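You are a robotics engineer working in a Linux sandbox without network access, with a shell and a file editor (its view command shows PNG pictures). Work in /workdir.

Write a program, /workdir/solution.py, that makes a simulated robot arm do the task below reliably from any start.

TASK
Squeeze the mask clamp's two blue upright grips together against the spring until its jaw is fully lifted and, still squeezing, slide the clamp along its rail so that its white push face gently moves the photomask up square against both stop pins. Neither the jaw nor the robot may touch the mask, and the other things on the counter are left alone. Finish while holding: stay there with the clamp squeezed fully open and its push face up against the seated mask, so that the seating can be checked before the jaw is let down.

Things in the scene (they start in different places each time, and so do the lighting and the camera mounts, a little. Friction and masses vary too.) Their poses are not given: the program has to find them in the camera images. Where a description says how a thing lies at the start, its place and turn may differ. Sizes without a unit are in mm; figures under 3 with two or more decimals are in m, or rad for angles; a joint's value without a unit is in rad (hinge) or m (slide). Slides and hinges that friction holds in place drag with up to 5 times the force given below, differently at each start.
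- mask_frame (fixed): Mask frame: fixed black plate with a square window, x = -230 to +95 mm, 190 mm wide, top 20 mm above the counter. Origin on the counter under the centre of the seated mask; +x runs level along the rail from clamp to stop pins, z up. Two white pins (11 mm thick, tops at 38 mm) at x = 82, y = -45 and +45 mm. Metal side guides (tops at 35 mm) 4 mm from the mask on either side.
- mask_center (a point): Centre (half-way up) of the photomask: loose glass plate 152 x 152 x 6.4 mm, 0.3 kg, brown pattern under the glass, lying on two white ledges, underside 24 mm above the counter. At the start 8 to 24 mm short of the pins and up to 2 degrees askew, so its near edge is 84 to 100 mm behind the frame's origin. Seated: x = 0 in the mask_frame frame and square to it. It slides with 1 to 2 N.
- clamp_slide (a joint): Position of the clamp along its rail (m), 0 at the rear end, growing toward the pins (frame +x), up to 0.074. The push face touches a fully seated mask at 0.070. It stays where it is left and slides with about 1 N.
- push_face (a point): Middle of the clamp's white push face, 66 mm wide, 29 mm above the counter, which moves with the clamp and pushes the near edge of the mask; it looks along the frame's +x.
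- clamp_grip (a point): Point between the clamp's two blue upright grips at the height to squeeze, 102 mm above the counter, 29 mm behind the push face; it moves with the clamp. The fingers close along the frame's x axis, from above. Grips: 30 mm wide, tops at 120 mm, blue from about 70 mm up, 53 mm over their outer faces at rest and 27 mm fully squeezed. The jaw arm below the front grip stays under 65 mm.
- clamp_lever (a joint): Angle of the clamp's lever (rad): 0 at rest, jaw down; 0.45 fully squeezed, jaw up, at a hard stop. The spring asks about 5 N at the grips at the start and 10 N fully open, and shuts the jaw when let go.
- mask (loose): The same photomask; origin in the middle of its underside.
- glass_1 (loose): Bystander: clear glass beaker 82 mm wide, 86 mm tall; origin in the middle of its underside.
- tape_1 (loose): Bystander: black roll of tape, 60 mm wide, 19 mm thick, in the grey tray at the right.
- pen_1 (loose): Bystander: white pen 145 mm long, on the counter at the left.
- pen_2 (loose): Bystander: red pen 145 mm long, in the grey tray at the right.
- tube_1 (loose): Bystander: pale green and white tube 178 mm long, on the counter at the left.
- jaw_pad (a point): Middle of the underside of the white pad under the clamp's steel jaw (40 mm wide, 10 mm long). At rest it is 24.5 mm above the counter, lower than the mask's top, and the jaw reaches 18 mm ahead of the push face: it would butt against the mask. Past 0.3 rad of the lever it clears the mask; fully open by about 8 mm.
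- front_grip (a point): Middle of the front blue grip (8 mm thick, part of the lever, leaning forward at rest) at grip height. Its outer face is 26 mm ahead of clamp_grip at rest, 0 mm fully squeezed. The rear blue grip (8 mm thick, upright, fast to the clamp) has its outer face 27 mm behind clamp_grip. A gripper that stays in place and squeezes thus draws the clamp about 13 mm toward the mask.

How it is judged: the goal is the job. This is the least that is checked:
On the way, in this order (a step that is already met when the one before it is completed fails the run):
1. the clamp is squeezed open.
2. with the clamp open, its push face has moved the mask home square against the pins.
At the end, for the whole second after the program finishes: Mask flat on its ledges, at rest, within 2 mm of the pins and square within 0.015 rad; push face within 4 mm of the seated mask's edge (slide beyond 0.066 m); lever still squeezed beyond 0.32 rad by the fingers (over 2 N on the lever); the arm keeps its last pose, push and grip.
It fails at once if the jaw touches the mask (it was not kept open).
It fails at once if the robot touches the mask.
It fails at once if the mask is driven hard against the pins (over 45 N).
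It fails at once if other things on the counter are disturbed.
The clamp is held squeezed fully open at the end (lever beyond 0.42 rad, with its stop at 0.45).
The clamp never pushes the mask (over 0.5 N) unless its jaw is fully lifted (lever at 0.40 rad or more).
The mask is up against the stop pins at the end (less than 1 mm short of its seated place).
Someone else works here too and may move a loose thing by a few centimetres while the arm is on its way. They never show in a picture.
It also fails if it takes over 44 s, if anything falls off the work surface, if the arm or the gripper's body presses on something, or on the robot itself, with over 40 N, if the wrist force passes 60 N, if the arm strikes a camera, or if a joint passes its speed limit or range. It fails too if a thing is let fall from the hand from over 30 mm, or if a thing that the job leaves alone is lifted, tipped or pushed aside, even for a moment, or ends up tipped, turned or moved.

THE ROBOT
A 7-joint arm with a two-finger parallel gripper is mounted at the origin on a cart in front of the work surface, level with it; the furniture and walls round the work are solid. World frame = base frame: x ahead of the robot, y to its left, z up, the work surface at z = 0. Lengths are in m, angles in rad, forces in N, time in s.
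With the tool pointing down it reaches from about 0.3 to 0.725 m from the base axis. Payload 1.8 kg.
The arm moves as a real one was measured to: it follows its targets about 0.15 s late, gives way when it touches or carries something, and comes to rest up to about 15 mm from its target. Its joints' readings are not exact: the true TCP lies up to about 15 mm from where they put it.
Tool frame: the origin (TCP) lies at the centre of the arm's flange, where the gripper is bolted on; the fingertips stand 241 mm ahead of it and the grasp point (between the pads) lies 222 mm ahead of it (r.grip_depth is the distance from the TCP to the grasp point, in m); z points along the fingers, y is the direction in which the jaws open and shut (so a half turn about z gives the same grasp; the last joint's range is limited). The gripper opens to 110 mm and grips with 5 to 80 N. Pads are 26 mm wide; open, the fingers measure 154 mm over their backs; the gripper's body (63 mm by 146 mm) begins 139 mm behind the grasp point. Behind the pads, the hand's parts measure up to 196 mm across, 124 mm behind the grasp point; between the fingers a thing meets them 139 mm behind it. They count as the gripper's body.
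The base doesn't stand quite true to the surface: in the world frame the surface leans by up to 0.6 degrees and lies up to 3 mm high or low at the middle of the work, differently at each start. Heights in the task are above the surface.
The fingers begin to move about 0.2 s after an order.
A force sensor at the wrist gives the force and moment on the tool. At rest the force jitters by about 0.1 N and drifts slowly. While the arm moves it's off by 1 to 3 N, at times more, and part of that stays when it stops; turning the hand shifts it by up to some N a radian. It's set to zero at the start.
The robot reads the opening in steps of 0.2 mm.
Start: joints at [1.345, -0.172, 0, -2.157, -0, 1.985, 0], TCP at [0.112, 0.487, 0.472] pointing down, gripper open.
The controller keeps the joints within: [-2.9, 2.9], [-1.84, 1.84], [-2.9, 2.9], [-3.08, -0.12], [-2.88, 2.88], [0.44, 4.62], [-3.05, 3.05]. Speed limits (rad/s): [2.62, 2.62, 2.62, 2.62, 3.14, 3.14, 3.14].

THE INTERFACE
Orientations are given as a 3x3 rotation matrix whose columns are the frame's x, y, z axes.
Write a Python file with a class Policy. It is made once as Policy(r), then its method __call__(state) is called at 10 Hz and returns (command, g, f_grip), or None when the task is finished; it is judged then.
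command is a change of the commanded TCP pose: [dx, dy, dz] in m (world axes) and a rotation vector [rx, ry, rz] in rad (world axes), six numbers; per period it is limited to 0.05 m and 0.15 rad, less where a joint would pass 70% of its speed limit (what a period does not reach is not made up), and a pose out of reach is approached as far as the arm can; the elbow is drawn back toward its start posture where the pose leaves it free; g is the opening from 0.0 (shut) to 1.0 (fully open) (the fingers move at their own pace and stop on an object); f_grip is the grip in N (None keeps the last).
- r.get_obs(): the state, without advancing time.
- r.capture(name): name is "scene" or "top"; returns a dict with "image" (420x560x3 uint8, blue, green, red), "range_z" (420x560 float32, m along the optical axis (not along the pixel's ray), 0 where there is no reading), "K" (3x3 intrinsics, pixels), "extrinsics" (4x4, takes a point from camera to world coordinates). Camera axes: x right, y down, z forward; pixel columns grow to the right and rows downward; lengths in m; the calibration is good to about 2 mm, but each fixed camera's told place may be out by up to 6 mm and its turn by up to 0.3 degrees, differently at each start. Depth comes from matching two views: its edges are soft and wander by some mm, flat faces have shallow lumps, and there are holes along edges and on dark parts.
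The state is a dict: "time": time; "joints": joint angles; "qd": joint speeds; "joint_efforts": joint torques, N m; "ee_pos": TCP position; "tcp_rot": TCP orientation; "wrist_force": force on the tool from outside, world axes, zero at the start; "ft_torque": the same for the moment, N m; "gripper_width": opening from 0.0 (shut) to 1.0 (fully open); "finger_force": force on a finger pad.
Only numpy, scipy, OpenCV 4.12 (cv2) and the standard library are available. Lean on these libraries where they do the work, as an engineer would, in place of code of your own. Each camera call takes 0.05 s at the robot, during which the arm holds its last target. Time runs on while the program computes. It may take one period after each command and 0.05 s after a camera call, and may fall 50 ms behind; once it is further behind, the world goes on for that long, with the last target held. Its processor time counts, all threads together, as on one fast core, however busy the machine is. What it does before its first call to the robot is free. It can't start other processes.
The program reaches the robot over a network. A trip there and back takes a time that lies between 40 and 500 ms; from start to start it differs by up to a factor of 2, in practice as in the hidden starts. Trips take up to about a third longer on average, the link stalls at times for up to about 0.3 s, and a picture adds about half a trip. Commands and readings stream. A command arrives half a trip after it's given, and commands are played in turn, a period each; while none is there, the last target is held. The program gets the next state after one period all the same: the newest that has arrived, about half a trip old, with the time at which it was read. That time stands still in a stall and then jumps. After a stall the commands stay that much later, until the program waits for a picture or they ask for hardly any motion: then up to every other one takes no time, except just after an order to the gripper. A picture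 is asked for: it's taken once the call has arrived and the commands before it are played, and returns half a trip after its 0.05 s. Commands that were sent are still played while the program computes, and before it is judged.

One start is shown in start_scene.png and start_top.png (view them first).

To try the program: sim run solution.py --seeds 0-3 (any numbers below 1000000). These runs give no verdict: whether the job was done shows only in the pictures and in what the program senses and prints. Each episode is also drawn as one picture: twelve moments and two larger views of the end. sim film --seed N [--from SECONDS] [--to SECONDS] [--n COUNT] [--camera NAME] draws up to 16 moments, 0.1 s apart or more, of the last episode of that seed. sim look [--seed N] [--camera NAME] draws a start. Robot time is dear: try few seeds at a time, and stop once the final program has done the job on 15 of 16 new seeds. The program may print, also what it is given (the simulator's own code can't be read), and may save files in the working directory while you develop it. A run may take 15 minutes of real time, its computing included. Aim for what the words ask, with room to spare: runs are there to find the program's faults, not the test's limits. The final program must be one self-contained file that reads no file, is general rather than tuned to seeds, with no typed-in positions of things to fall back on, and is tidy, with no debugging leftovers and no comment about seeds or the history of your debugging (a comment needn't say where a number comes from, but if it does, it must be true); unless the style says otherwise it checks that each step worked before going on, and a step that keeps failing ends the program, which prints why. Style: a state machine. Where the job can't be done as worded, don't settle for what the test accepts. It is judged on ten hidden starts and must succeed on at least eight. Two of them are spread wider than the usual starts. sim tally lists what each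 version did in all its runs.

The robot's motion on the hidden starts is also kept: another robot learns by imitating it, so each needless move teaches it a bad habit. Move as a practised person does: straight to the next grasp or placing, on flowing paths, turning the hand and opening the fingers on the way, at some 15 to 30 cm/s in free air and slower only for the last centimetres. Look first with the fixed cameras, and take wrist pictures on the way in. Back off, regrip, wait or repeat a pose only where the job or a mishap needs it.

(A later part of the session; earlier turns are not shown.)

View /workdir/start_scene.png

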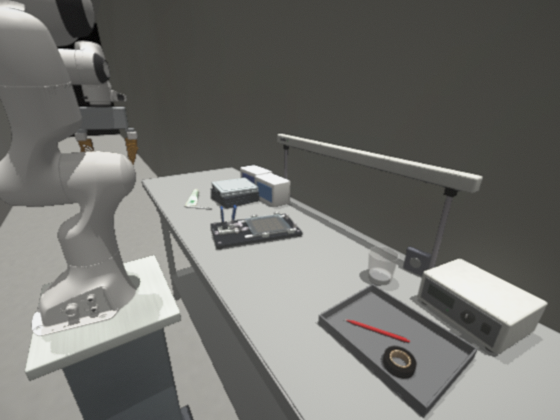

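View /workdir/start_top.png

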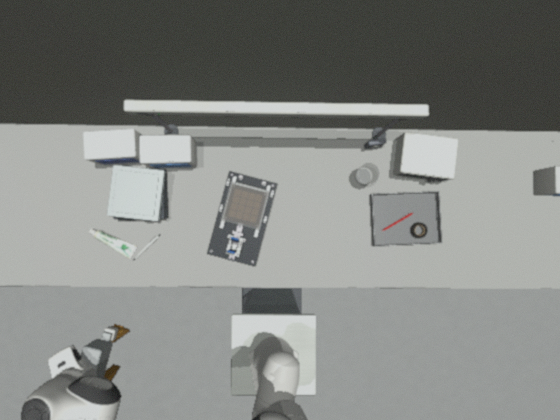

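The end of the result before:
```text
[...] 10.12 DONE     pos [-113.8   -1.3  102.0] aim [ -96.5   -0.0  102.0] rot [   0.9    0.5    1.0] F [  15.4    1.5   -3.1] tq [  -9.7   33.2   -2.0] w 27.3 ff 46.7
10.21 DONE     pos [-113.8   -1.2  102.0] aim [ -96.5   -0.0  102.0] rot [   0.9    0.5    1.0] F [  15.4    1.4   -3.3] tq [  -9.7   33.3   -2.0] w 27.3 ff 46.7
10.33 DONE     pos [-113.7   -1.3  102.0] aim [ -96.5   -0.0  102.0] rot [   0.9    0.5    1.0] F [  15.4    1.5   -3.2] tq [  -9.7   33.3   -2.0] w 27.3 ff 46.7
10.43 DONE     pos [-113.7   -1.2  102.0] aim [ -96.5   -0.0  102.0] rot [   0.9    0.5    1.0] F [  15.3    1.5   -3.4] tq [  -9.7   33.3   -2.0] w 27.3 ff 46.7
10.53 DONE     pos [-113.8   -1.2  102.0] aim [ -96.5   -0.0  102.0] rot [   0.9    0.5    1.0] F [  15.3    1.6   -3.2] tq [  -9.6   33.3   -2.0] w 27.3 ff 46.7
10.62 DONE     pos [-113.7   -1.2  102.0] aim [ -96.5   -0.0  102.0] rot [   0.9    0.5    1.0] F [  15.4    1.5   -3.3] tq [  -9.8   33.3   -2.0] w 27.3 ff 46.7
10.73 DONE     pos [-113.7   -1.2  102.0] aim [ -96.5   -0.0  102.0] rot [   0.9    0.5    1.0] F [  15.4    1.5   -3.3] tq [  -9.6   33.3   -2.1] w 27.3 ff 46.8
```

View /workdir/pics/film_14_0.png

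```bash
cd /workdir; sim film --seed 0 --from 4.4 --to 5.9 --n 16; sim film --seed 0 --camera foo; sim look --camera foo
```

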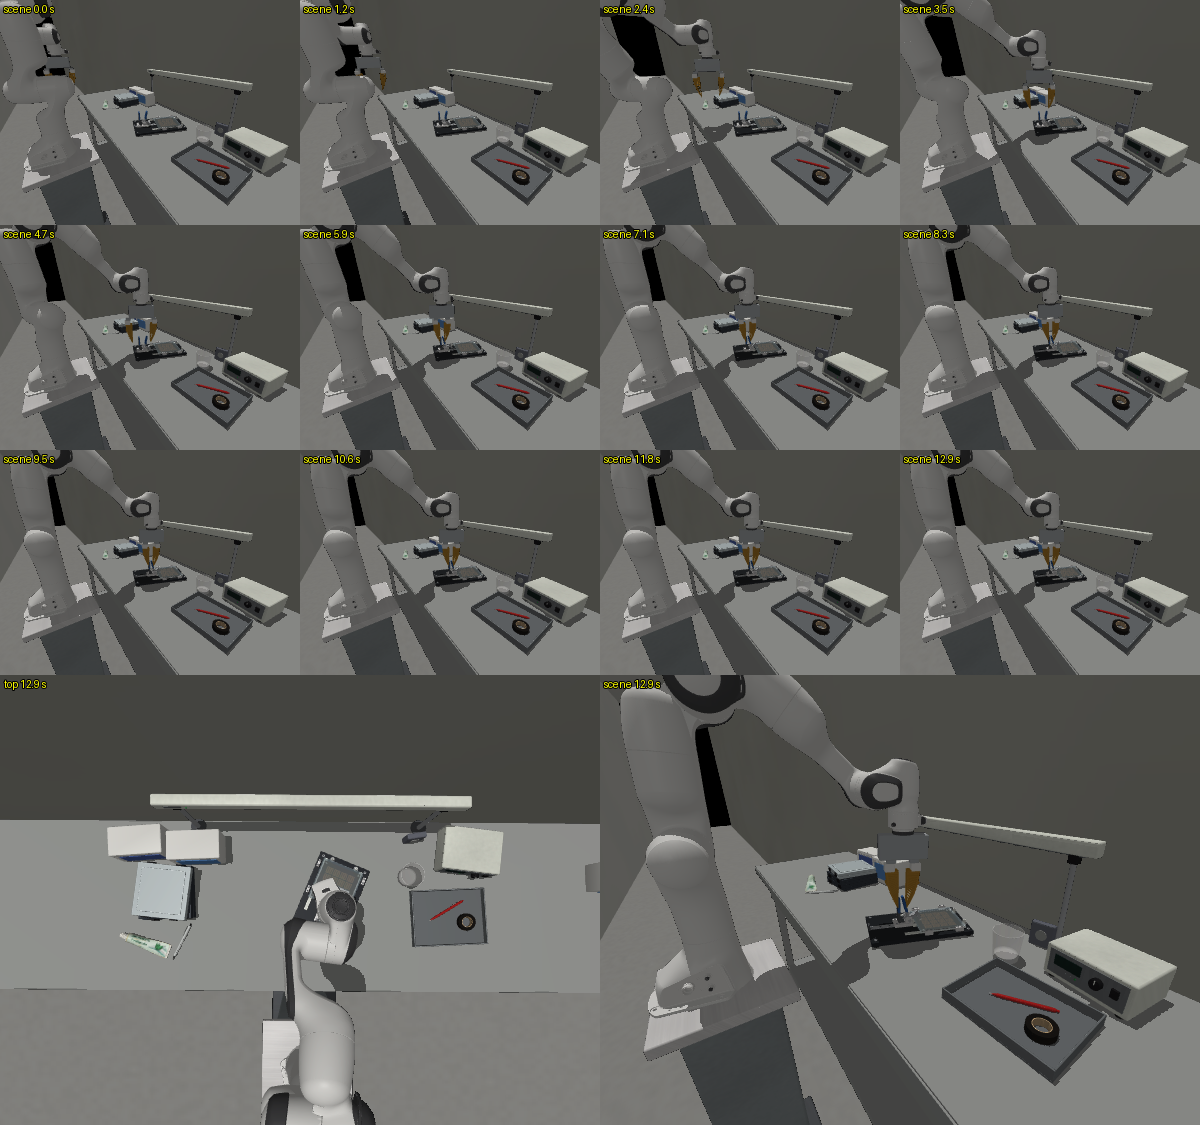

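```text
picture: /workdir/pics/part_0_0.png
refused: cameras: scene, top
refused: cameras: scene, top
```

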